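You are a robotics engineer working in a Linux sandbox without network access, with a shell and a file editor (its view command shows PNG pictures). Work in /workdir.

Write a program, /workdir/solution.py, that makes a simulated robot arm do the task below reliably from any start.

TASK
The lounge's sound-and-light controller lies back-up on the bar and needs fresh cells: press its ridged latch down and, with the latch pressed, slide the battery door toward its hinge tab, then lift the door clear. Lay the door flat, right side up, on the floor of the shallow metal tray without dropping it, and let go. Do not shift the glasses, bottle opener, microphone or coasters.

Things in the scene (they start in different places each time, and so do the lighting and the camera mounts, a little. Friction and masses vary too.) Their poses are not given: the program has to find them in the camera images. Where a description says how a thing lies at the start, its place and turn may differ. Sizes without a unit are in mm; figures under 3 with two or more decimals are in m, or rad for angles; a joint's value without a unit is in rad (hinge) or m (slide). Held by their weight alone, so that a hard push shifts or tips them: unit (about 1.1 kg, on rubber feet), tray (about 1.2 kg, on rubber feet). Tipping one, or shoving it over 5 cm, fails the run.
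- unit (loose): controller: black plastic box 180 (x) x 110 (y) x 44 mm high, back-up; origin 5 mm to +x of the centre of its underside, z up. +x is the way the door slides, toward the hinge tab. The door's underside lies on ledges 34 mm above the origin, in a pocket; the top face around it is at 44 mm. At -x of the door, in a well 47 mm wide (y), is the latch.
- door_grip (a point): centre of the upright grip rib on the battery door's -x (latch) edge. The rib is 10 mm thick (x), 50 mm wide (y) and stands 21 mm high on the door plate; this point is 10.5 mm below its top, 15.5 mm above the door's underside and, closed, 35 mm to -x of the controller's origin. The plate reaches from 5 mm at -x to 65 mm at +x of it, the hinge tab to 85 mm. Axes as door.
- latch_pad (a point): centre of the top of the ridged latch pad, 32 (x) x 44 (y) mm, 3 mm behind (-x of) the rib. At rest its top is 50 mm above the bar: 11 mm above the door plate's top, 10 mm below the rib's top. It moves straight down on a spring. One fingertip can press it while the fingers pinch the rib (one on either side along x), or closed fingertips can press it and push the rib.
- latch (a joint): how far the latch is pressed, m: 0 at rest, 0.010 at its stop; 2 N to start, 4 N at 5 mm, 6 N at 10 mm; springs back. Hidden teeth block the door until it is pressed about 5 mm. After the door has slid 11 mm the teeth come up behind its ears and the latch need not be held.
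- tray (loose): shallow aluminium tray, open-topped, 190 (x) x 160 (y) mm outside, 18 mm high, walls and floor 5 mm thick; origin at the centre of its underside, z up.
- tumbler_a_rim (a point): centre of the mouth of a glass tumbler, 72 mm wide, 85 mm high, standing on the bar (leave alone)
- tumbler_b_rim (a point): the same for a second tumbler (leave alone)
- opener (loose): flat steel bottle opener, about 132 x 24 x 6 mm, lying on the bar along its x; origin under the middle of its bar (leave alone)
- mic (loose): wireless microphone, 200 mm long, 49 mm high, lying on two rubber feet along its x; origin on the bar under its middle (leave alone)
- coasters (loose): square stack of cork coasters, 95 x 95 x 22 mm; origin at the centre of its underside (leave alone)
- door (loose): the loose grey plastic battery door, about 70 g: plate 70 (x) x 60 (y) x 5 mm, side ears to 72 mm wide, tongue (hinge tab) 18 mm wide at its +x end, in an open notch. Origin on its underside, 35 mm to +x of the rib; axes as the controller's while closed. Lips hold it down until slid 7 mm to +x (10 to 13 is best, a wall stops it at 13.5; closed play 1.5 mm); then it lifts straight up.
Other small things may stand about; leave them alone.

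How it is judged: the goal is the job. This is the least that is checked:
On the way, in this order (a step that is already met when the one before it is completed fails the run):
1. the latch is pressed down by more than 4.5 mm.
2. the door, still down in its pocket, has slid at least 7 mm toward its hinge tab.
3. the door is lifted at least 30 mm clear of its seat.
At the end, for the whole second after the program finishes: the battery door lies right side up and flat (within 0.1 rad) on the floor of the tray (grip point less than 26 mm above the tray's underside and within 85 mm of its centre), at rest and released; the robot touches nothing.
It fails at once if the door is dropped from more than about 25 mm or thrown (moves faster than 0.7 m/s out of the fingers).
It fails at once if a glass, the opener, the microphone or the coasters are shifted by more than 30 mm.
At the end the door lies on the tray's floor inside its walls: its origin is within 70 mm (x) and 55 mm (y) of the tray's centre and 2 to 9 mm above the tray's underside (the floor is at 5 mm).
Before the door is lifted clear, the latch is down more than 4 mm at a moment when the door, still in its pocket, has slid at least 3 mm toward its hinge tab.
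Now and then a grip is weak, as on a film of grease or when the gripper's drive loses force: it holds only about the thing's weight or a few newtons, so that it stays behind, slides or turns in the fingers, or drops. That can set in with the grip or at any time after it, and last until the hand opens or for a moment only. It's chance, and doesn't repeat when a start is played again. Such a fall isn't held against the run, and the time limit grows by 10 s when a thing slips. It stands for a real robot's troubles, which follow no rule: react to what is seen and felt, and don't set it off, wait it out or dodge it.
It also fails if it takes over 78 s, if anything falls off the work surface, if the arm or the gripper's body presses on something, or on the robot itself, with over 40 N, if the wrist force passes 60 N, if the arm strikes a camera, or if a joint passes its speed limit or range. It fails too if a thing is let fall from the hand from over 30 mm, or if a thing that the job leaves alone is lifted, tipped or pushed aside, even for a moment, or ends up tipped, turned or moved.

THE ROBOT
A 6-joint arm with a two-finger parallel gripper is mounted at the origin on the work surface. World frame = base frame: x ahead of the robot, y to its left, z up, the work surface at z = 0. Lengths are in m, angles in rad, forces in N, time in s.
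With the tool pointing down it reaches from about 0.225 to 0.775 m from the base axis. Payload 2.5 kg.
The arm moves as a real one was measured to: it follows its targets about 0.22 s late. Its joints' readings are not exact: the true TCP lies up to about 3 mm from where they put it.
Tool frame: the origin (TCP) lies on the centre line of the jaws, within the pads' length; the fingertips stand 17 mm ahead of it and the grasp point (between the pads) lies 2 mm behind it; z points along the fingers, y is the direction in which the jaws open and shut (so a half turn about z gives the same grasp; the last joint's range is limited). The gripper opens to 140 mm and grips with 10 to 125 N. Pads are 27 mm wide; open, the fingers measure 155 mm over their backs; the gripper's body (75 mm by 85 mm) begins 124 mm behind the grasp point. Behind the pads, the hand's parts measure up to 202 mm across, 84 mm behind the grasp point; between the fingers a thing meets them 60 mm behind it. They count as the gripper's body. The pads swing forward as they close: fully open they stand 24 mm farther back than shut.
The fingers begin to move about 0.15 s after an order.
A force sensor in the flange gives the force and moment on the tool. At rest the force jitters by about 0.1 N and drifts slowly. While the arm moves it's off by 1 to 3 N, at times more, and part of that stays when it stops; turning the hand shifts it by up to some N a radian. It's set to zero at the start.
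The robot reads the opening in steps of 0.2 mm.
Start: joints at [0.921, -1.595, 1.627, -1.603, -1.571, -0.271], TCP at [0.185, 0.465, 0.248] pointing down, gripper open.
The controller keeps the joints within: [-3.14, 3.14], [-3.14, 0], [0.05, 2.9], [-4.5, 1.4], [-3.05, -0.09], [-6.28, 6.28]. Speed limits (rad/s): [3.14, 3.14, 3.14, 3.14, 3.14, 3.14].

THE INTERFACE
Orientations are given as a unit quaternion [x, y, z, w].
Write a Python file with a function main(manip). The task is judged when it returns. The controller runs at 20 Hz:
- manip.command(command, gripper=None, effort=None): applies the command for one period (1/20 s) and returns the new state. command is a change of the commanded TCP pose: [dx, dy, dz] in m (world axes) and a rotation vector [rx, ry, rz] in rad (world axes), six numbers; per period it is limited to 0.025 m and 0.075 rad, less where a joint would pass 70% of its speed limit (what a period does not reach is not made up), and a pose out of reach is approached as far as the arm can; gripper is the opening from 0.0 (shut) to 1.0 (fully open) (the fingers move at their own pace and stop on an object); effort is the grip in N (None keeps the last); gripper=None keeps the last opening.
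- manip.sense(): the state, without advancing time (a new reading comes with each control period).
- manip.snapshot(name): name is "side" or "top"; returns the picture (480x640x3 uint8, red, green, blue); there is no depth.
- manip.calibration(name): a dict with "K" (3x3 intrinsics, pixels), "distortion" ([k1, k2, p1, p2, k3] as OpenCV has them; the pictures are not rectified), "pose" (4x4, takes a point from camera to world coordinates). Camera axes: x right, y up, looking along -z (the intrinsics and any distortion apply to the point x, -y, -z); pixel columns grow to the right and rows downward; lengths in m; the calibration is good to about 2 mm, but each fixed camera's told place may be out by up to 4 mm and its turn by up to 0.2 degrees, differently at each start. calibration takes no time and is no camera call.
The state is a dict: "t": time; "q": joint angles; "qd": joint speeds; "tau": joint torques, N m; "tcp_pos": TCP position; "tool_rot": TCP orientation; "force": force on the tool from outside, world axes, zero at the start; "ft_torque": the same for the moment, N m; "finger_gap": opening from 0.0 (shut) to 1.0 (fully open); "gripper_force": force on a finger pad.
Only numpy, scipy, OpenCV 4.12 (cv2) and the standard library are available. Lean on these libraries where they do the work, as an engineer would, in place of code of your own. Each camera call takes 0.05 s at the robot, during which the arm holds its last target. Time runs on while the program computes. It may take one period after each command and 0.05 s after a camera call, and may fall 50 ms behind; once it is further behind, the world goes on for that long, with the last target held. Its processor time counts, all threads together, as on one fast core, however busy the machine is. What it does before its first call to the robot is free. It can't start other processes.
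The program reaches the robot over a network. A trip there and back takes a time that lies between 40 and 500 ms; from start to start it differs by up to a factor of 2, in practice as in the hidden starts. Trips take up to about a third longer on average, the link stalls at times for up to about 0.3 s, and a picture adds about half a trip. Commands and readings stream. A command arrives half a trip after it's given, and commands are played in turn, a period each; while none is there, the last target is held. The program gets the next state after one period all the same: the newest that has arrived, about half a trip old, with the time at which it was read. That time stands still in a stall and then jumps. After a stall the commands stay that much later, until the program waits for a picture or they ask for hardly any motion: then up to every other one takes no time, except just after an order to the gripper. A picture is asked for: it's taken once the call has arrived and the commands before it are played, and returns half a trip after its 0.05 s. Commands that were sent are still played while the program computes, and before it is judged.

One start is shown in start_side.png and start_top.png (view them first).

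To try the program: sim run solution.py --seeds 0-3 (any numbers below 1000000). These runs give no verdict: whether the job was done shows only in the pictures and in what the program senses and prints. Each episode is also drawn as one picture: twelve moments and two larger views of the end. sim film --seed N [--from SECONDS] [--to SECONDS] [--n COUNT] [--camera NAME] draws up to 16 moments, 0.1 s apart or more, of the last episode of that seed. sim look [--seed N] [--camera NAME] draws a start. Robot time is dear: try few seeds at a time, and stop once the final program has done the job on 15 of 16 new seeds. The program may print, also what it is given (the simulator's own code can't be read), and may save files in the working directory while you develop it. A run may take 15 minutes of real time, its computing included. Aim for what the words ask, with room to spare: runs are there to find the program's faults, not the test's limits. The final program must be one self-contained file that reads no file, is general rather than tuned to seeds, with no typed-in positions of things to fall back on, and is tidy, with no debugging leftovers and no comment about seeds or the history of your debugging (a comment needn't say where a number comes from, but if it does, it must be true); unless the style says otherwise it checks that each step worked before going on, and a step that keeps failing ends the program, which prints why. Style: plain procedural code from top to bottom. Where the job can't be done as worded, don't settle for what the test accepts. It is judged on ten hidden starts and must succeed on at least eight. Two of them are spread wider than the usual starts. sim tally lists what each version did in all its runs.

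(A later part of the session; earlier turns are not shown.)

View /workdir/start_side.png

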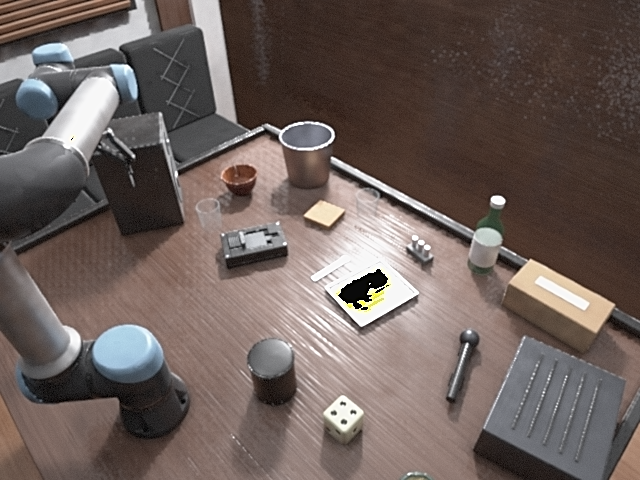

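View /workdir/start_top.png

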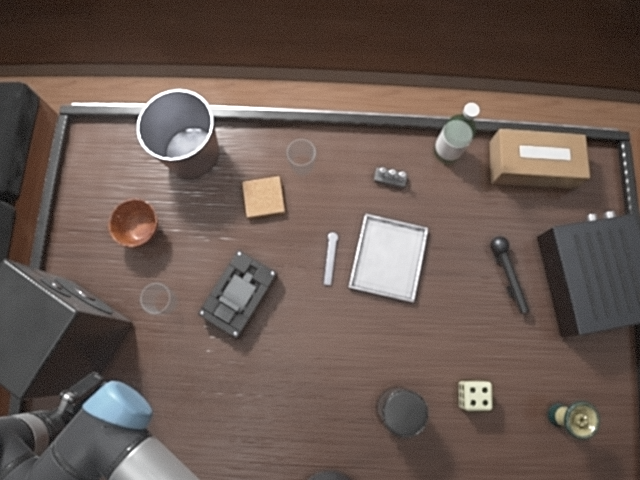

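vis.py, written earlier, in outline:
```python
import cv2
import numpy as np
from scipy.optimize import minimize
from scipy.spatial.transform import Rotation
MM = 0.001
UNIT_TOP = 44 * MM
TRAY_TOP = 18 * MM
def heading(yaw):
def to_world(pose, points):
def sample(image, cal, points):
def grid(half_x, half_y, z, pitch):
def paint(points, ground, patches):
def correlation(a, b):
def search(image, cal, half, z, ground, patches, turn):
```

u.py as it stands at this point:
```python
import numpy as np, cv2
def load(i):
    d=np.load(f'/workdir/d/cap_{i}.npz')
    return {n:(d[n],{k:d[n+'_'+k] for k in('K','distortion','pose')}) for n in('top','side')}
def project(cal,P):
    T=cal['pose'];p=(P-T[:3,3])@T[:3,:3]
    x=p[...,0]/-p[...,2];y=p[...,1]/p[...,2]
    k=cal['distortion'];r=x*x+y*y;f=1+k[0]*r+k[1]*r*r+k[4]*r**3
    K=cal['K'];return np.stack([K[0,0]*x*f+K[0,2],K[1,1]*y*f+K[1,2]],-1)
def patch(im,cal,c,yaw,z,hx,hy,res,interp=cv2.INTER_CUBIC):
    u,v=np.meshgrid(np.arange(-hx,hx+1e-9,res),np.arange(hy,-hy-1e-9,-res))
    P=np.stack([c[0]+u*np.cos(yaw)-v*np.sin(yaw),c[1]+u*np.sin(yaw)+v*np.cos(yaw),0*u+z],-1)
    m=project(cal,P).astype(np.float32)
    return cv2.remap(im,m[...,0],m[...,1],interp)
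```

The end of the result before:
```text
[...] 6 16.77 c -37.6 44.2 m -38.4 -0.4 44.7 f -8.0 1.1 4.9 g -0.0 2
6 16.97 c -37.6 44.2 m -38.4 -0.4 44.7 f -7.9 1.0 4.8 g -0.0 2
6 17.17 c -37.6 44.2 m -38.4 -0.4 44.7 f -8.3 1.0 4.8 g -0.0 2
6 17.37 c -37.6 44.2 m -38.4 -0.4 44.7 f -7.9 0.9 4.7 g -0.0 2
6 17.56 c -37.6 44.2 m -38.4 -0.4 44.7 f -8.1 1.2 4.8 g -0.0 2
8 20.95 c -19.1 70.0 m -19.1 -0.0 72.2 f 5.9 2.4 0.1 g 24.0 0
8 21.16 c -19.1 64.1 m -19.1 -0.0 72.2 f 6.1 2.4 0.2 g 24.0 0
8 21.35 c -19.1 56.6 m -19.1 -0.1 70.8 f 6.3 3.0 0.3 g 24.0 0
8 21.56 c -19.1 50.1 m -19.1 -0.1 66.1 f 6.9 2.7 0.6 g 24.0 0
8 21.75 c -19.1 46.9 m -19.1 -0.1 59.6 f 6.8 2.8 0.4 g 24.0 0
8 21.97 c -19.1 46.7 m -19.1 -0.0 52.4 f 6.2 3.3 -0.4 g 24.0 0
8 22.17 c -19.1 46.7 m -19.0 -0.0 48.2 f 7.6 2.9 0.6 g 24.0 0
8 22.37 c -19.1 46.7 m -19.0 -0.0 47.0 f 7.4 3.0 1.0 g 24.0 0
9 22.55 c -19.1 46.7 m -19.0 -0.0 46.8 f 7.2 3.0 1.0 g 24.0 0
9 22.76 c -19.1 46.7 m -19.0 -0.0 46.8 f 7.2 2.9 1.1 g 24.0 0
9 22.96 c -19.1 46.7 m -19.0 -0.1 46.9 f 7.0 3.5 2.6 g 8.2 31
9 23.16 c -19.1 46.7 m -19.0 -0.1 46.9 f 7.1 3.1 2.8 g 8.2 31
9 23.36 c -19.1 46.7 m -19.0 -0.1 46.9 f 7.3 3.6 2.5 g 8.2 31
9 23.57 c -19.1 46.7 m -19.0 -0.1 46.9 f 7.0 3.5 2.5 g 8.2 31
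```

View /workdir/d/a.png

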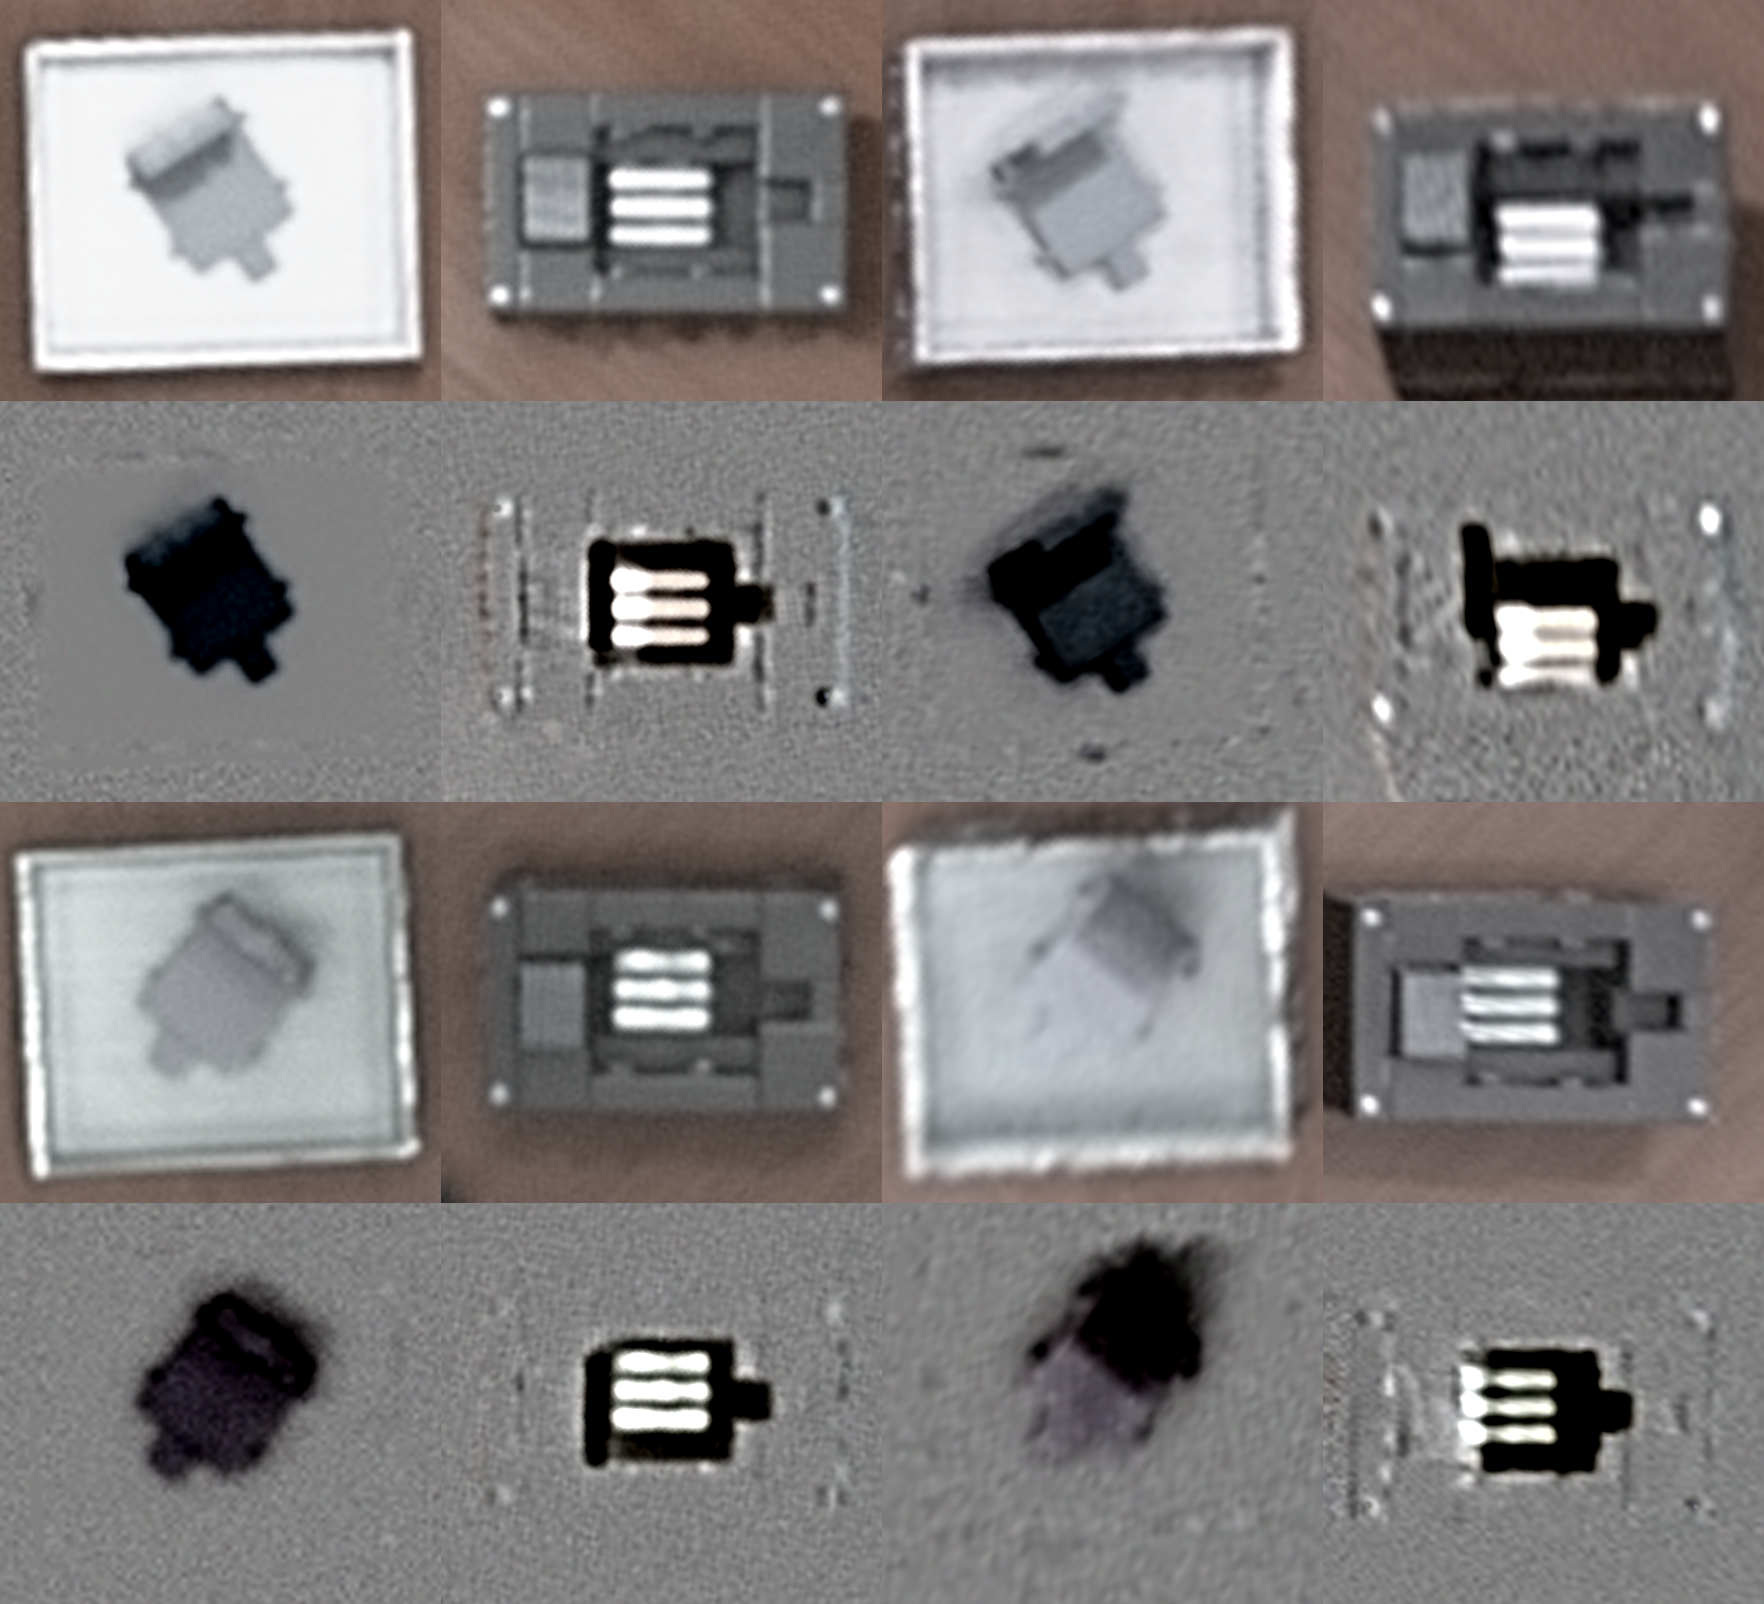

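```bash
cd /workdir; for s in $(seq 16 79); do f=$(sim look --seed $s --camera top | awk '{print $2}'); mv $f d/look_${s}_top.png; done; cat > t3.py <<'E'
from vis import *
from u import load
print(cv2.imread('start_side.png')[282:296:2,350:392:3,::-1].reshape(7,-1,3)[3])
cals=[load(i)['top'][1] for i in range(8)]
R=[]
for s in range(80):
    im=cv2.imread(f'd/look_{s}_top.png')[...,::-1];cal=cals[3]
    g=im.astype(np.float32).mean(2)
    a,p=search(g,cal,(.088,.053),.044,95,UNIT_LOOK,2*np.pi)
    b,q=search(im.min(2).astype(np.float32),cal,(.112,.097),.018,80,TRAY_LOOK,np.pi)
    R.append([s,a,*p[:2],(p[2]+np.pi)%(2*np.pi)-np.pi,b,*q,g.mean()])
R=np.array(R);np.set_printoptions(precision=2,suppress=True,linewidth=150)
print(R.min(0),R.max(0),sep='\n');print(R[np.argsort(R[:,1])[:6]]);print(R[np.argsort(R[:,5])[:6]])
ss=[*R[np.argsort(R[:,1])[:3],0],*R[np.argsort(R[:,5])[:3],0]]
im=[cv2.imread(f'd/look_{int(s)}_top.png') for s in ss]
cv2.imwrite('d/a.png',np.vstack([np.hstack(im[:3]),np.hstack(im[3:])]))
E
python3 t3.py
```

View /workdir/d/a.png

```text
[[ 10  10  10]
 [ 10  10  10]
 [ 10  10  10]
 [ 10  10  10]
 [ 10  10  10]
 [ 10  10   7]
 [  0   0   0]
 [255 255 249]
 [  0   0   0]
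 [255 255 255]
 [255 255 251]
 [  0   0   0]
 [255 255 218]
 [253 254 233]]
[ 0.    0.68  0.38 -0.32 -0.94  0.86  0.42 -0.29  0.   91.44]
[ 79.     1.     0.83   0.72   0.94   0.98   0.7    0.3    3.04 116.1 ]
[[ 39.     0.68   0.75   0.71   0.42   0.95   0.57   0.18   2.93 104.74]
 [ 12.     0.79   0.56  -0.21  -0.52   0.94   0.44   0.25   2.93 108.96]
 [ 35.     0.79   0.38  -0.32   0.84   0.91   0.59   0.08   0.21 105.72]
 [  0.     0.79   0.52   0.17  -0.84   0.96   0.6   -0.18   0.1  109.84]
 [ 58.     0.81   0.63  -0.25  -0.52   0.92   0.52   0.3    2.93 103.37]
 [ 73.     0.81   0.56  -0.18   0.94   0.91   0.55   0.05   2.93 106.09]]
[[ 44.     0.89   0.49   0.05   0.84   0.86   0.54  -0.18   3.04 107.85]
 [ 29.     0.88   0.5    0.1   -0.42   0.87   0.57  -0.2    0.   106.88]
 [ 48.     0.88   0.56   0.18   0.31   0.88   0.46  -0.19   0.   107.98]
 [  2.     0.91   0.5    0.07  -0.84   0.88   0.45  -0.2    2.72 107.72]
 [ 38.     0.81   0.63   0.17   0.31   0.89   0.59  -0.09   0.   102.99]
 [ 72.     0.87   0.48  -0.15  -0.73   0.89   0.59   0.09   2.83 105.17]]
```

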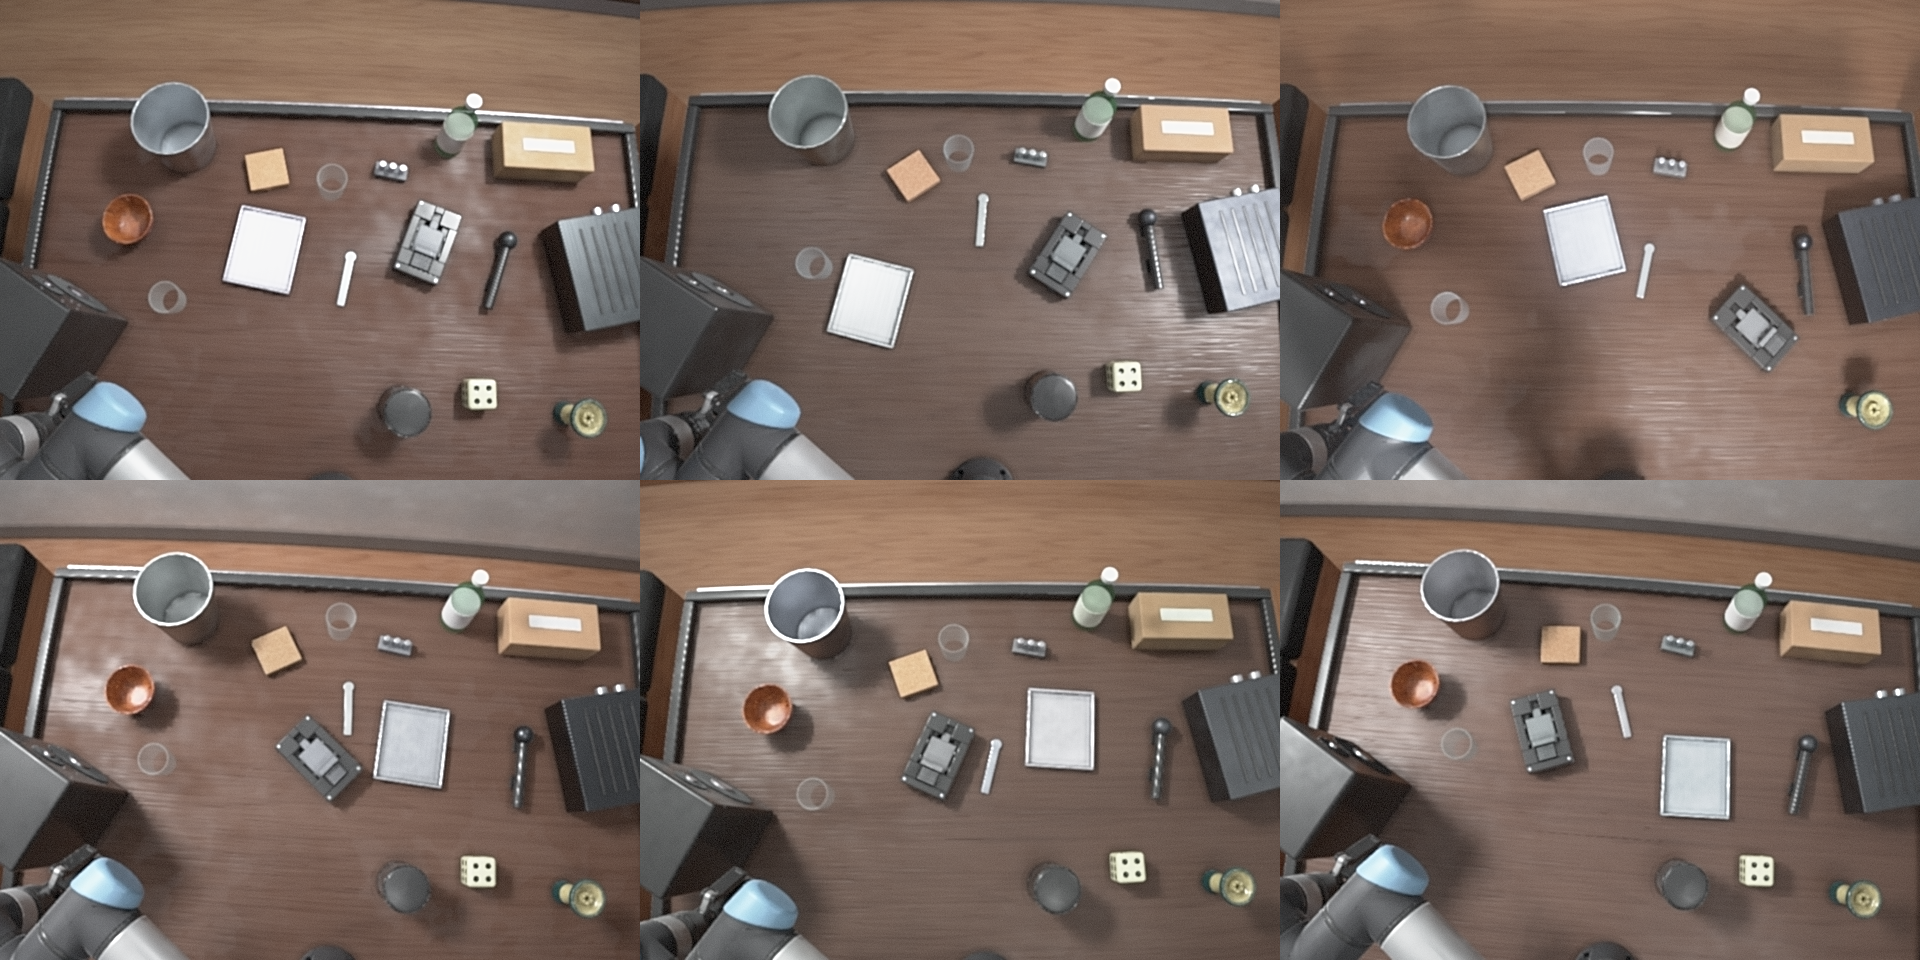

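```bash
cd /workdir; cat > t4.py <<'E'
from vis import *
from u import load
import sys
def detail(a,s): return a-cv2.GaussianBlur(a,(0,0),s,borderType=cv2.BORDER_REPLICATE) if s else a
def search2(image, cal, half, z, ground, patches, turn,sig):
    pitch=3*MM
    centre=np.array([0.5,0.0])
    area=grid(0.72,0.72,z,pitch)+[*centre,0]
    flat=detail(sample(image,cal,area),sig)
    r=np.hypot(area[...,0],area[...,1]);ok=((r>.225)&(r<.8)&(area[...,0]>0.15)).astype(np.float32)
    n=flat.shape[0]//2
    template=detail(paint(grid(*half,z,pitch),ground,patches),sig)
    h,w=np.array(template.shape)//2
    out=[]
    for yaw in np.arange(0,turn,np.radians(5)):
        M=cv2.getRotationMatrix2D((n,n),np.degrees(yaw),1)
        sc=cv2.matchTemplate(cv2.warpAffine(flat,M,flat.shape),template,cv2.TM_CCOEFF_NORMED)*cv2.warpAffine(ok,M,flat.shape)[h:-h,w:-w]
        _,score,_,corner=cv2.minMaxLoc(sc)
        local=(np.array(corner)+[w,h]-n)*pitch
        out.append([score,*to_world((*centre,yaw),[*local,0])[:2],yaw])
    out=np.array(out);b=out[out[:,0].argmax()]
    far=(np.hypot(*(out[:,1:3]-b[1:3]).T)>.03)|(np.cos(out[:,3]-b[3])<.8)
    return [*b,out[far,0].max()]
cal=load(3)['top'][1]
np.set_printoptions(precision=2,suppress=True,linewidth=150)
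for sig in (2,4):
  R=[]
  for s in range(80):
    im=cv2.imread(f'd/look_{s}_top.png')[...,::-1]
    g=np.log(im.astype(np.float32).mean(2)+20)
    R.append([s,*search2(g,cal,(.088,.053),.044,95,UNIT_LOOK,2*np.pi,sig)])
  R=np.array(R);R[:,4]=(R[:,4]+np.pi)%(2*np.pi)-np.pi
  print(sig,R.min(0),R.max(0),sep='\n');print(R[np.argsort(R[:,1]-R[:,5])[:4]])
E
python3 t4.py
```

```text
2
[ 0.    0.53  0.38 -0.32 -0.87  0.37]
[79.    0.83  0.7   0.29  0.96  0.56]
[[35.    0.53  0.38 -0.32  0.79  0.39]
 [20.    0.58  0.6  -0.25  0.09  0.43]
 [47.    0.58  0.58  0.28 -0.7   0.42]
 [71.    0.66  0.59  0.11  0.44  0.48]]
4
[ 0.    0.58  0.38 -0.32 -0.87  0.4 ]
[79.    0.87  0.7   0.29  0.96  0.57]
[[39.    0.58  0.59 -0.21 -0.35  0.4 ]
 [20.    0.65  0.59 -0.25  0.09  0.47]
 [35.    0.6   0.38 -0.32  0.79  0.41]
 [47.    0.66  0.58  0.28 -0.7   0.45]]
```

```bash
cd /workdir; cat > solution.py <<'E'
"""Take the battery door off the controller and lay it in the tray.

The top camera finds the controller and the tray. The shut fingertips then feel for the latch and
the rib, press the latch and push the door open. The hand turns, pinches the rib and lays the door
in the tray. Afterwards both cameras look for the door; if it was lost, it is picked up again.

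Positions of the hand are those of its fingertips. A "pose" is (x, y, yaw) on the bar.
"""
import cv2
import numpy as np
from scipy.optimize import minimize
from scipy.spatial.transform import Rotation
from scipy.special import ndtr

MM = 0.001
UP = np.array([0.0, 0.0, 1.0])
TRIES = 4

# Robot.
PERIOD = 0.05
FINGERTIP = 17 * MM          # ahead of the TCP
FULL_OPENING = 140 * MM
PAD_WIDTH = 27 * MM
REACH = (0.225, 0.8)
GRIP_FORCE = 25.0
SIDE_STIFFNESS = 9 / MM      # of the fingers pushing on the rib, N/m
TRAVEL_HEIGHT = 0.16

# Controller, measured from the centre of its underside.
UNIT_TOP = 44 * MM
LATCH_TOP = 50 * MM
LATCH_PROBE_X = -60 * MM     # on the latch, well clear of the rib
DOOR_SEAT = np.array([5, 0, 34]) * MM
LATCH_PRESS = 7.5 * MM
DOOR_PLAY = 1.5 * MM
DOOR_SLIDE = 12 * MM

# Door, measured from its origin. Boxes are (x0, x1, y0, y1, z0, z1) in mm: plate, rib, tab, ears.
RIB_TOP = np.array([-35, 0, 26]) * MM
RIB_THICKNESS = 10 * MM
RIB_HEIGHT = 21 * MM
DOOR_MIDDLE = np.array([5, 0, 0]) * MM
DOOR_BOXES = [(-40, 30, -30, 30, 0, 5), (-40, -30, -25, 25, 5, 26), (30, 50, -9, 9, 0, 5),
              (-28, -22, -36, 36, 0, 3), (11, 17, -36, 36, 0, 3)]
DOOR_CORNERS = MM * np.array([[(x, y, z) for x in box[:2] for y in box[2:4] for z in box[4:]]
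                              for box in DOOR_BOXES])

# Tray.
TRAY_TOP = 18 * MM
TRAY_FLOOR = 5 * MM
TRAY_INSIDE = np.array([90, 75]) * MM

# Looks from above: half size, ground grey, and patches (x0, x1, y0, y1, grey); lengths in mm.
UNIT_LOOK = ((88, 53), 95, [
    (-37, 47, -37, 37, 45), (47, 74, -10, 10, 55), (-73, -37, -24, 24, 60),    # pocket, notch, well
    (-70, -38, -22, 22, 120), (-35, 35, -30, 30, 160), (35, 55, -9, 9, 160),   # latch, door, tab
    *[(x - 3.5, x + 3.5, y - 3.5, y + 3.5, 220) for x in (-82.5, 82.5) for y in (-47, 47)]])  # screws
TRAY_LOOK = ((112, 97), 80, [(-95, 95, -80, 80, 220)])


# ---------------------------------------------------------------------------------- geometry

def yaw_turn(yaw):
    return Rotation.from_euler("z", yaw)


def to_world(pose, points):
    return np.asarray(points) @ yaw_turn(pose[2]).as_matrix().T + [pose[0], pose[1], 0.0]


def to_local(pose, points):
    return (np.asarray(points) - [pose[0], pose[1], 0.0]) @ yaw_turn(pose[2]).as_matrix()


def at_height(point, z):
    return np.array([point[0], point[1], z])


def grid(half_size, z, pitch):
    nx, ny = (round(half * MM / pitch) for half in half_size)
    x, y = np.meshgrid(np.arange(-nx, nx + 1) * pitch, np.arange(-ny, ny + 1) * pitch)
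    return np.stack([x, y, np.full_like(x, z)], axis=-1)


# ------------------------------------------------------------------------------------ vision

def take_picture(manip, name):
    """A picture as floats. Extreme glare comes out black or yellow and is made white."""
    picture = manip.snapshot(name)
    glare = (picture.min(axis=2) >= 250).astype(np.uint8)
    _, blobs = cv2.connectedComponents(glare | (picture[..., 2] <= 12))
    picture = picture.astype(np.float32)
    picture[np.isin(blobs, blobs[glare > 0]) & (picture[..., 2] <= 12)] = 255
    return picture


def project(camera, points):
    """Pixels of an array of world points."""
    local = (points - camera["pose"][:3, 3]) @ camera["pose"][:3, :3] * [1, -1, -1]
    x, y = local[..., 0] / local[..., 2], local[..., 1] / local[..., 2]
    k1, k2, p1, p2, k3 = camera["distortion"]
    r2 = x * x + y * y
    radial = 1 + r2 * (k1 + r2 * (k2 + r2 * k3))
    bent = np.stack([x * radial + 2 * p1 * x * y + p2 * (r2 + 2 * x * x),
                     y * radial + 2 * p2 * x * y + p1 * (r2 + 2 * y * y)], axis=-1)
    return bent @ camera["K"][:2, :2].T + camera["K"][:2, 2]


def sample(image, camera, points):
    """The image's values at a grid of world points."""
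    pixels = project(camera, points).astype(np.float32)
    return cv2.remap(image, pixels, None, cv2.INTER_LINEAR, borderMode=cv2.BORDER_REPLICATE)


def paint(look, points):
    """A look's grey levels at a grid of points, about as blurred as the camera sees them."""
    _, ground, patches = look
    x, y = points[..., 0] / MM, points[..., 1] / MM
    image = np.full(x.shape, float(ground))
    for x0, x1, y0, y1, grey in patches:
        cover = ((ndtr((x - x0) / 1.5) - ndtr((x - x1) / 1.5))
                 * (ndtr((y - y0) / 1.5) - ndtr((y - y1) / 1.5)))
        image += cover * (grey - image)
    return image.astype(np.float32)


def detail(image, pitch, scale):
    """Local contrast: what is left of an image without the lighting's changes over `scale`."""
    image = np.log(image + 20)
    return image - cv2.GaussianBlur(image, (0, 0), scale / pitch, borderType=cv2.BORDER_REPLICATE)


def work_area(z, pitch):
    """A grid over the bar ahead of the robot, and the mask of its points within reach."""
    points = grid((720, 720), z, pitch) + [np.mean(REACH), 0, 0]
    radius = np.linalg.norm(points[..., :2], axis=-1)
    return points, (radius > REACH[0]) & (radius < REACH[1]) & (points[..., 0] > REACH[0])


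def search(image, camera, look, z, scale, turn):
    """The pose within reach, with a yaw up to `turn`, at which a look best matches the image."""
    pitch = 3 * MM
    points, reachable = work_area(z, pitch)
    middle = len(points) // 2
    plan = detail(sample(image, camera, points), pitch, scale)
    template = detail(paint(look, grid(look[0], z, pitch)), pitch, scale)
    rows, columns = np.array(template.shape) // 2
    best_score, best_pose = -1.0, None
    for yaw in np.arange(0, turn, np.radians(5)):
        warp = cv2.getRotationMatrix2D((middle, middle), np.degrees(yaw), 1)
        scores = cv2.matchTemplate(cv2.warpAffine(plan, warp, plan.shape), template, cv2.TM_CCOEFF_NORMED)
        mask = cv2.warpAffine(reachable.astype(np.uint8), warp, plan.shape)[rows:-rows, columns:-columns]
        _, score, _, (column, row) = cv2.minMaxLoc(scores, mask)
        if score > best_score:
            offset = np.array([column + columns - middle, row + rows - middle, 0]) * pitch
            x, y, _ = points[middle, middle] + yaw_turn(yaw).apply(offset)
            best_score, best_pose = score, np.array([x, y, yaw])
    return best_score, best_pose


def maximise(score, start, steps):
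    """The best score near `start` and where it is; `steps` are the first steps to try."""
    n = len(start)
    result = minimize(lambda x: -score(start + x * steps), np.zeros(n), method="Nelder-Mead",
                      options={"initial_simplex": np.vstack([np.zeros(n), np.eye(n)]),
                               "xatol": 0.05, "fatol": 1e-3, "maxfev": 70 * n})
    return -result.fun, start + result.x * steps


def fit_unit(picture, camera, guess):
    """The controller's exact pose near a guess, and how well it matches."""
    pitch, scale = 1.5 * MM, 9 * MM
    points = grid(UNIT_LOOK[0], UNIT_TOP, pitch)
    template = detail(paint(UNIT_LOOK, points), pitch, scale)
    in_pocket = (np.abs(points[..., 0] - 12 * MM) < 48 * MM) & (np.abs(points[..., 1]) < 34 * MM)
    points[in_pocket, 2] -= 5 * MM
    grey = picture.mean(axis=2)

    def score(pose):
        seen = detail(sample(grey, camera, to_world(pose, points)), pitch, scale)
        return cv2.matchTemplate(seen, template, cv2.TM_CCOEFF_NORMED).item()

    return maximise(score, guess, np.array([3 * MM, 3 * MM, 0.04]))


def find_unit(picture, camera):
    _, guess = search(picture.mean(axis=2), camera, UNIT_LOOK, UNIT_TOP, 9 * MM, 2 * np.pi)
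    score, pose = fit_unit(picture, camera, guess)
    if score < 0.5:
        raise RuntimeError("the controller is not to be seen")
    return pose


def find_tray(picture, camera):
    score, pose = search(picture.min(axis=2), camera, TRAY_LOOK, TRAY_TOP, 40 * MM, np.pi)
    if score < 0.6:
        raise RuntimeError("the tray is not to be seen")
    return pose


def align_side_camera(picture, camera, unit):
    """The side camera's calibration, moved to see the controller where the top camera does."""
    score, seen = fit_unit(picture, camera, unit)
    shift = unit[:2] - seen[:2]
    pose = camera["pose"].copy()
    if score > 0.3 and np.linalg.norm(shift) < 15 * MM:
        pose[:2, 3] += shift
    return {**camera, "pose": pose}


def draw_door(camera, origin, turn, shape, corner=(0, 0), zoom=1):
    """The door's silhouette in the enlarged part of a picture that begins at `corner`."""
    pixels = project(camera, DOOR_CORNERS @ turn.as_matrix().T + origin)
    mask = np.zeros(shape, np.uint8)
    for box in np.round(((pixels - corner + 0.5) * zoom - 0.5) * 16).astype(np.int32):
        cv2.fillConvexPoly(mask, cv2.convexHull(box), 1, shift=4)
    return mask


def door_evidence(first, picture, camera, unit):
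    """From 0 to 1 for each pixel: is it the door's grey, and new since the first picture?"""
    first, picture = (cv2.GaussianBlur(image, (0, 0), 0.7) for image in (first, picture))
    picture = picture * np.median((first[::4, ::4] + 1) / (picture[::4, ::4] + 1))
    seat = to_world(unit, DOOR_SEAT)
    door_grey = np.median(sample(first.mean(axis=2), camera, grid((15, 15), 5 * MM, 3 * MM) + seat))
    grey = picture.mean(axis=2)
    neutral = np.clip((0.2 - (picture[..., 0] - picture[..., 2]) / (grey + 1)) / 0.08, 0, 1)
    changed = np.clip((np.abs(picture - first).max(axis=2) - 10) / 16, 0, 1)
    evidence = neutral * changed

    # The pocket changes wherever the door goes. There the door is told by its brightness, which
    # lies between that of the black plastic and that of the white cells.
    pocket = cv2.dilate(draw_door(camera, seat, yaw_turn(unit[2]), grey.shape), np.ones((3, 3))) > 0
    alike = np.clip((0.33 - np.abs(grey / door_grey - 1)) / 0.12, 0, 1)
    evidence[pocket] = alike[pocket]
    return cv2.morphologyEx(evidence.astype(np.float32), cv2.MORPH_OPEN, np.ones((3, 3)))


def find_door(evidence, cameras):
    """The door's origin and turn, by fitting its silhouette to both cameras' evidence."""
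    pitch, zoom, half = 4 * MM, 3, 48
    points, reachable = work_area(20 * MM, pitch)
    plan = cv2.GaussianBlur(sample(evidence["top"], cameras["top"], points), (0, 0), 22 * MM / pitch)
    spot = points.reshape(-1, 3)[np.argmax(plan * reachable)]
    sight = spot - cameras["top"]["pose"][:3, 3]

    views = []
    for name, weight in (("top", 0.65), ("side", 0.35)):
        corner = np.round(project(cameras[name], spot)) - half
        crop = cv2.getRectSubPix(evidence[name], (2 * half + 1, 2 * half + 1), tuple(corner + half))
        votes = cv2.resize(2 * crop - 1, None, fx=zoom, fy=zoom)
        area = draw_door(cameras[name], spot, yaw_turn(0), votes.shape, corner, zoom).sum()
        views.append((cameras[name], corner, votes * np.float32(weight / area)))

    def score(x):
        turn = Rotation.from_euler("xyz", x[3:])
        total = sum(np.vdot(votes, draw_door(camera, x[:3], turn, votes.shape, corner, zoom))
                    for camera, corner, votes in views)
        below_bar = max(0.0, -(DOOR_CORNERS @ turn.as_matrix()[2] + x[2]).min())
        return total - 0.1 * np.hypot(np.sin(x[3]), np.sin(x[4])) - 20 * below_bar

    fits = []
    for roll, pitch, lowest in ((0, 0, 0), (np.pi, 0.25, 16 * MM)):    # right side up, upside down
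        starts = [np.array([*(spot + sight * (z - spot[2]) / sight[2]), roll, pitch, yaw])
                  for z in lowest + np.array([0, 20, 40]) * MM for yaw in np.radians(range(0, 360, 15))]
        for start in sorted(starts, key=score)[-2:]:
            fits.append(maximise(score, start, np.array([5 * MM, 5 * MM, 8 * MM, 0.2, 0.2, 0.2])))
    best, x = max(fits, key=lambda fit: fit[0])
    if best < 0.25:
        raise RuntimeError("the door is not to be seen")
    return x[:3], Rotation.from_euler("xyz", x[3:])


# ------------------------------------------------------------------------------------ motion

def fingertips(arm):
    state = arm["state"]
    return state["tcp_pos"] + Rotation.from_quat(state["tool_rot"]).apply(FINGERTIP * UP)


def adopt_reading(arm):
    """Take the place where the hand is as the one it was sent to."""
    arm["target"], arm["turn"] = fingertips(arm), Rotation.from_quat(arm["state"]["tool_rot"])


def step(arm, target=None, turn=None):
    """Command the fingertips to a place and the tool to a turn for one period."""
    target = arm["target"] if target is None else target
    turn = arm["turn"] if turn is None else turn
    shift = target - turn.apply(FINGERTIP * UP) - arm["target"] + arm["turn"].apply(FINGERTIP * UP)
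    twist = (turn * arm["turn"].inv()).as_rotvec()
    arm["state"] = arm["manip"].command([*shift, *twist])
    arm["target"], arm["turn"] = target, turn


def set_opening(arm, opening):
    arm["state"] = arm["manip"].command([0.0] * 6, opening / FULL_OPENING, GRIP_FORCE)


def opening(arm):
    return arm["state"]["finger_gap"] * FULL_OPENING


def holds_door(arm):
    return opening(arm) > RIB_THICKNESS / 2


def wait_for(arm, condition, seconds):
    for _ in range(round(seconds / PERIOD)):
        step(arm)
        if condition():
            return True
    return False


def settle(arm, tolerance=0.6 * MM):
    """Wait until the hand rests at its target; False if it doesn't get there."""
    return wait_for(arm, lambda: np.linalg.norm(fingertips(arm) - arm["target"]) < tolerance
                    and np.abs(arm["state"]["qd"]).max() < 0.008, 2.0)


def mean_force(arm):
    forces = []
    for _ in range(4):
        step(arm)
        forces.append(arm["state"]["force"])
    return np.mean(forces, axis=0)


def tool_turn(arm, frame, jaws_along):
    """The nearest turn of the tool that points down a frame's z with the jaws along its x or y."""
    first = 0 if jaws_along == "y" else 90
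    turns = [frame * Rotation.from_euler("xz", [180, yaw], degrees=True) for yaw in (first, first + 180)]
    return min(turns, key=lambda turn: (turn * arm["turn"].inv()).magnitude())


def move(arm, goal, turn=None, speed=0.4, carrying=False):
    """Send the fingertips smoothly along a line. The arm follows late: this doesn't wait for it."""
    start, start_turn = arm["target"], arm["turn"]
    twist = np.zeros(3) if turn is None else (turn * start_turn.inv()).as_rotvec()
    length = np.linalg.norm(goal - start)
    seconds = max(np.pi / 2 * length / speed, np.pi / 2 * np.linalg.norm(twist) / 1.3, np.sqrt(4 * length))
    for phase in np.linspace(0, np.pi, int(seconds / PERIOD) + 2)[1:]:
        share = (1 - np.cos(phase)) / 2
        step(arm, start + share * (goal - start), Rotation.from_rotvec(share * twist) * start_turn)
        if carrying and not holds_door(arm):
            raise RuntimeError("the door slipped out of the fingers")


def approach(arm, goal, turn):
    """Cross over everything on the bar and come down to rest at a free place."""
    move(arm, at_height(goal, TRAVEL_HEIGHT), turn)
    move(arm, goal, speed=0.2)
    if not settle(arm):
        adopt_reading(arm)
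        raise RuntimeError("the hand did not get to its place")


def feel(arm, direction, distance, speed, limit):
    """Creep until something resists with `limit` N, and stop.

    The target is never let far ahead of the readings, which bounds the force when the link is
    slow. Returns the places passed and the resistance at each, or None if nothing was met.
    """
    rest, start = mean_force(arm), arm["target"]
    places, forces = [], []
    for _ in range(round((2 * distance / speed + 2) / PERIOD)):
        ahead = (arm["target"] - fingertips(arm)) @ direction
        advance = ahead < 0.75 * speed and (arm["target"] - start) @ direction < distance
        step(arm, arm["target"] + advance * speed * PERIOD * direction)
        places.append(fingertips(arm))
        forces.append((rest - arm["state"]["force"]) @ direction)
        if forces[-1] > limit:
            return np.array(places), np.array(forces)
        if (places[-1] - start) @ direction > distance - 0.5 * MM:
            break
    return None


# -------------------------------------------------------------------------------- the job's steps

def feel_latch(arm, unit):
    """The height of the latch's top in the arm's readings."""
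    set_opening(arm, 0.0)
    approach(arm, to_world(unit, [LATCH_PROBE_X, 0, LATCH_TOP + 7 * MM]),
             tool_turn(arm, yaw_turn(unit[2]), "y"))
    touch = feel(arm, -UP, 14 * MM, 6 * MM, 2.5)
    if touch is None:
        raise RuntimeError("the latch was not felt")
    places, forces = touch

    # The latch gives way at 2 N and stiffens by 0.4 N/mm: find the height at which that begins.
    heights = places[:, 2]
    tops = np.arange(heights.min() + 0.1 * MM, heights.max(), 0.1 * MM)
    misfits = [np.var(forces - (heights < top) * (2 + 0.4 * (top - heights) / MM)) for top in tops]
    if not len(tops) or abs(tops[np.argmin(misfits)] - LATCH_TOP) > 6 * MM:
        raise RuntimeError("what the fingers touched is not the latch")
    return tops[np.argmin(misfits)]


def feel_rib(arm, forward, latch_top):
    """Where the fingertips are when, just above the latch, they hold the door against the teeth."""
    move(arm, at_height(arm["target"], latch_top + 3.5 * MM))
    settle(arm)
    rest = mean_force(arm)
    touch = feel(arm, forward, 28 * MM, 5 * MM, 2.5)
    if touch is None:
        raise RuntimeError("the rib was not felt")

    # The hand runs on a little and may nudge the controller, so the last contact is what counts.
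    contact = touch[0][-1]
    clear = contact - 3.5 * MM * forward
    for _ in range(round(2.0 / PERIOD)):
        step(arm, clear)
        push = (rest - arm["state"]["force"]) @ forward
        if push > 2.5:
            contact = fingertips(arm) - push / SIDE_STIFFNESS * forward
        if np.linalg.norm(fingertips(arm) - clear) < 0.6 * MM:
            break
    return contact


def slide_door(arm, unit):
    """Press the latch and push the door open. Returns the place of the rib's top."""
    forward = yaw_turn(unit[2]).apply([1, 0, 0])
    latch_top = feel_latch(arm, unit)
    contact = feel_rib(arm, forward, latch_top)

    rest = mean_force(arm)
    move(arm, at_height(arm["target"], latch_top - LATCH_PRESS), speed=0.03)
    settle(arm, 1 * MM)
    if (mean_force(arm) - rest)[2] < 3.0:
        raise RuntimeError("the latch did not go down")

    # The fingers drag on the latch and so stay about 1 mm behind their target.
    end = at_height(contact + (DOOR_SLIDE - DOOR_PLAY) * forward, arm["target"][2])
    move(arm, end + 1 * MM * forward, speed=0.02)
    if not settle(arm, 1.5 * MM):
        raise RuntimeError("the door did not slide")
    move(arm, end - 1 * MM * forward)
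    move(arm, at_height(arm["target"], latch_top + 22 * MM))
    return at_height(end + (PAD_WIDTH + RIB_THICKNESS) / 2 * forward, latch_top + 10 * MM)


def straddle_seated_rib(arm, rib, frame):
    """Put a finger on either side of the rib of the door in its pocket, whose place was felt."""
    set_opening(arm, 20 * MM)
    move(arm, at_height(rib, arm["target"][2]), tool_turn(arm, frame, "x"))
    move(arm, rib + 6 * MM * UP, speed=0.2)
    settle(arm)
    move(arm, rib - 15 * MM * UP, speed=0.04)
    if not settle(arm, 1 * MM):
        raise RuntimeError("the fingers did not get down beside the rib")


def straddle_loose_rib(arm, rib, frame):
    """Put a finger on either side of a rib that was only seen, feeling for the plate below it."""
    down = frame.apply(-UP)
    set_opening(arm, 36 * MM)
    approach(arm, rib - 15 * MM * down, tool_turn(arm, frame, "x"))
    move(arm, rib + 2 * MM * down, speed=0.04)
    settle(arm)
    touch = feel(arm, down, RIB_HEIGHT + 6 * MM, 8 * MM, 3.0)
    if touch is not None:
        move(arm, touch[0][-1] - 3.5 * MM * down)
        settle(arm)


def pinch_rib(arm):
    for _ in range(2):
        set_opening(arm, 0.0)
        firm = wait_for(arm, lambda: opening(arm) < RIB_THICKNESS + 2 * MM
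                        and arm["state"]["gripper_force"] > 0.7 * GRIP_FORCE, 1.5)
        if not holds_door(arm) or opening(arm) > 2 * RIB_THICKNESS:
            raise RuntimeError("the fingers missed the rib")
        if firm:
            return
        print("The grip is weak: taking hold again.")
        set_opening(arm, 20 * MM)
        wait_for(arm, lambda: opening(arm) > 18 * MM, 1.5)
    raise RuntimeError("the grip stays weak")


def door_comes_free(arm):
    """Lift a little; if the lips hold the door down, the controller's weight is felt."""
    rest, start = mean_force(arm), arm["target"]
    move(arm, start + 5 * MM * UP, speed=0.015)
    settle(arm, 1.5 * MM)
    if (rest - mean_force(arm))[2] < 7.0:
        return True
    move(arm, start, speed=0.015)
    settle(arm, 1.5 * MM)
    return False


def lay_door(arm, frame, tray):
    """Lift the door clear, carry it level to the middle of the tray and lower it to the floor."""
    level = yaw_turn(frame.as_euler("xyz")[2])
    height = DOOR_SEAT[2] + 70 * MM
    spot = at_height(tray, height) + level.apply(at_height(RIB_TOP - DOOR_MIDDLE, 0))
    move(arm, arm["target"] + 15 * MM * UP, speed=0.05, carrying=True)
    move(arm, at_height(arm["target"], height), speed=0.15, carrying=True)
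    move(arm, spot, tool_turn(arm, level, "x"), speed=0.25, carrying=True)

    # High enough for a door that has slid down to the very fingertips.
    move(arm, at_height(spot, TRAY_FLOOR + RIB_TOP[2] + 4 * MM), speed=0.15, carrying=True)
    settle(arm)
    touch = feel(arm, -UP, RIB_TOP[2] + 4 * MM, 7 * MM, 3.0) if holds_door(arm) else None
    if touch is not None:
        move(arm, touch[0][-1])
        settle(arm)
    if not holds_door(arm):
        raise RuntimeError("the door slipped out of the fingers")
    if touch is None:
        raise RuntimeError("the tray's floor was not felt")


def let_go_and_withdraw(arm, home, home_turn):
    """Release what is held and go back to the start, out of the cameras' way."""
    if holds_door(arm) and opening(arm) < 18 * MM:
        set_opening(arm, 24 * MM)
        wait_for(arm, lambda: opening(arm) > 22 * MM, 1.5)
    move(arm, at_height(arm["target"], TRAVEL_HEIGHT), speed=0.25)
    move(arm, home, home_turn)
    settle(arm, 3 * MM)


def lies_in_tray(origin, frame, tray):
    corners = to_local(tray, frame.apply(DOOR_CORNERS.reshape(-1, 3)) + origin)
    return bool((np.abs(corners[:, :2]) < TRAY_INSIDE).all() and frame.apply(UP)[2] > np.cos(0.35))


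def lies_in_pocket(origin, frame, unit):
    offset = to_local(unit, origin) - DOOR_SEAT - [DOOR_SLIDE, 0, 0]
    return bool(np.linalg.norm(offset[:2]) < 7 * MM and (frame * yaw_turn(-unit[2])).magnitude() < 0.25)


def do_job(manip):
    arm = {"manip": manip, "state": manip.sense()}
    adopt_reading(arm)
    home, home_turn = arm["target"], arm["turn"]

    cameras = {name: {key: np.asarray(value) for key, value in manip.calibration(name).items()}
               for name in ("top", "side")}
    first = {name: take_picture(manip, name) for name in cameras}
    unit = first_unit = find_unit(first["top"], cameras["top"])
    tray = find_tray(first["top"], cameras["top"])
    cameras["side"] = align_side_camera(first["side"], cameras["side"], unit)

    door = "shut"    # then "slid" in its pocket, "loose" anywhere else, "laid" in the tray
    for _ in range(TRIES):
        try:
            if door == "shut":
                rib, frame = slide_door(arm, unit), yaw_turn(unit[2])
                door = "slid"
            if door == "slid":
                straddle_seated_rib(arm, rib, frame)
            else:
                straddle_loose_rib(arm, rib, frame)
            pinch_rib(arm)
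            if not door_comes_free(arm):
                door = "shut"
                raise RuntimeError("the lips still hold the door down")
            lay_door(arm, frame, tray)
            door = "laid"
        except RuntimeError as error:
            trouble = str(error)
            print(f"At {arm['state']['t']:.0f} s: {trouble}.")
        let_go_and_withdraw(arm, home, home_turn)

        if door == "shut":
            unit = find_unit(take_picture(manip, "top"), cameras["top"])
            continue
        evidence = {name: door_evidence(first[name], take_picture(manip, name), cameras[name], first_unit)
                    for name in cameras}
        origin, seen = find_door(evidence, cameras)
        if door == "laid":
            if lies_in_tray(origin, seen, tray):
                print("Done: the door lies in the tray.")
                return
            trouble = "the door does not lie flat in the tray"
            print(f"At {arm['state']['t']:.0f} s: {trouble}.")
        if door == "slid" and lies_in_pocket(origin, seen, unit):
            continue
        if seen.apply(UP)[2] < np.cos(0.9):
            raise RuntimeError("the door has turned over and its rib cannot be reached")
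        door, rib = "loose", origin + seen.apply(RIB_TOP)
        frame = seen if seen.apply(UP)[2] < np.cos(0.15) else yaw_turn(seen.as_euler("xyz")[2])
    raise RuntimeError(f"no success in {TRIES} tries; in the last, {trouble}")


def main(manip):
    cv2.setNumThreads(1)
    try:
        do_job(manip)
    except RuntimeError as error:
        print(f"Stopped: {error}.")
E
cat > t5.py <<'E'
from solution import *
from u import load
import time
cv2.setNumThreads(1);np.set_printoptions(precision=3,suppress=True)
class M:
    def __init__(s,d): s.d=d
    def snapshot(s,n): return s.d[n]
for i in range(8):
    L=load(i);t=time.time();cams={n:L[n][1] for n in L};first={n:take_picture(M({n:L[n][0]}),n) for n in L}
    u=find_unit(first['top'],cams['top']);tr=find_tray(first['top'],cams['top'])
    print(i,fit_unit(first['top'],cams['top'],u),search(first['top'].min(2),cams['top'],TRAY_LOOK,TRAY_TOP,.04,np.pi),fit_unit(first['side'],cams['side'],u),time.time()-t)
    cams['side']=align_side_camera(first['side'],cams['side'],u)
    ds=[{n:L[n][0] for n in L}]+([np.load('d/exp_%d.npz'%{3:519,1:502}[i])] if i in(1,3) else [])
    for d in ds:
        t=time.time()
        ev={n:door_evidence(first[n],take_picture(M(d),n),cams[n],u) for n in L}
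        o,f=find_door(ev,cams);print('   ',to_local(u,o),o,(yaw_turn(-u[2])*f).as_euler('xyz'),lies_in_tray(o,f,tr),time.time()-t)
p=take_picture(M({'s':cv2.imread('start_side.png')[...,::-1]}),'s');cv2.imwrite('d/a.png',p[...,::-1])
E
python3 t5.py
```

```text
0 (np.float64(0.8535372018814087), array([0.494, 0.091, 5.544])) (0.8914095163345337, array([ 0.473, -0.182,  2.88 ])) (np.float64(0.5642080903053284), array([0.5  , 0.094, 5.537])) 1.0063142776489258
    [ 0.004 -0.     0.036] [0.497 0.088 0.036] [-0.089  0.06   0.011] False 0.2214508056640625
1 (np.float64(0.7865675091743469), array([ 0.502, -0.273,  0.815])) (0.8897239565849304, array([0.622, 0.222, 3.054])) (np.float64(0.6734293699264526), array([ 0.504, -0.279,  0.808])) 1.0830152034759521
    [0.003 0.002 0.044] [ 0.503 -0.27   0.044] [ 0.098  0.279 -0.076] False 0.21203374862670898
    [0.428 0.248 0.001] [0.615 0.209 0.001] [-0.011 -0.004  0.082] True 0.2365403175354004
2 (np.float64(0.8377261757850647), array([ 0.541, -0.241,  0.152])) (0.872288703918457, array([0.528, 0.189, 2.967])) (np.float64(0.6384386420249939), array([ 0.544, -0.236,  0.144])) 1.0395445823669434
    [0.004 0.    0.04 ] [ 0.545 -0.24   0.04 ] [ 0.007  0.268 -0.019] False 0.19518327713012695
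3 (np.float64(0.7780539393424988), array([0.519, 0.171, 5.407])) (0.8980137705802917, array([ 0.598, -0.177,  0.175])) (np.float64(0.4862564504146576), array([0.515, 0.166, 5.41 ])) 1.0558886528015137
    [0.004 0.    0.041] [0.522 0.167 0.041] [ 3.005  0.014 -0.002] False 0.21527695655822754
    [ 0.314 -0.161  0.005] [ 0.596 -0.173  0.005] [ 0.07  -0.043 -0.058] True 0.1967313289642334
4 (np.float64(0.8321216106414795), array([0.472, 0.238, 6.058])) (0.9347309470176697, array([ 0.583, -0.057,  3.054])) (np.float64(0.5186218619346619), array([0.476, 0.244, 6.052])) 1.0076241493225098
    [ 0.005 -0.     0.038] [0.477 0.236 0.038] [-0.144  0.142  0.012] False 0.22654128074645996
5 (np.float64(0.872212827205658), array([0.581, 0.101, 5.526])) (0.9304802417755127, array([ 0.612, -0.246,  2.967])) (np.float64(0.5836853384971619), array([0.58 , 0.099, 5.524])) 1.0178327560424805
    [0.006 0.    0.035] [0.586 0.098 0.035] [-0.094  0.043  0.016] False 0.22044992446899414
6 (np.float64(0.8564193844795227), array([ 0.431, -0.252,  5.791])) (0.8966438174247742, array([0.485, 0.205, 0.175])) (np.float64(0.6944940090179443), array([ 0.432, -0.248,  5.782])) 1.0498480796813965
    [ 0.005 -0.     0.038] [ 0.436 -0.254  0.038] [-0.054  0.213 -0.01 ] False 0.19599390029907227
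7 (np.float64(0.8543038368225098), array([ 0.438, -0.255,  5.9  ])) (0.9107426404953003, array([0.532, 0.259, 2.88 ])) (np.float64(0.7096526622772217), array([ 0.44 , -0.254,  5.893])) 1.0203907489776611
    [0.005 0.    0.038] [ 0.442 -0.257  0.038] [-0.069  0.206 -0.025] False 0.2054140567779541
[ WARN:0@11.546] global loadsave.cpp:1063 imwrite_ Unsupported depth image for selected encoder is fallbacked to CV_8U.
```

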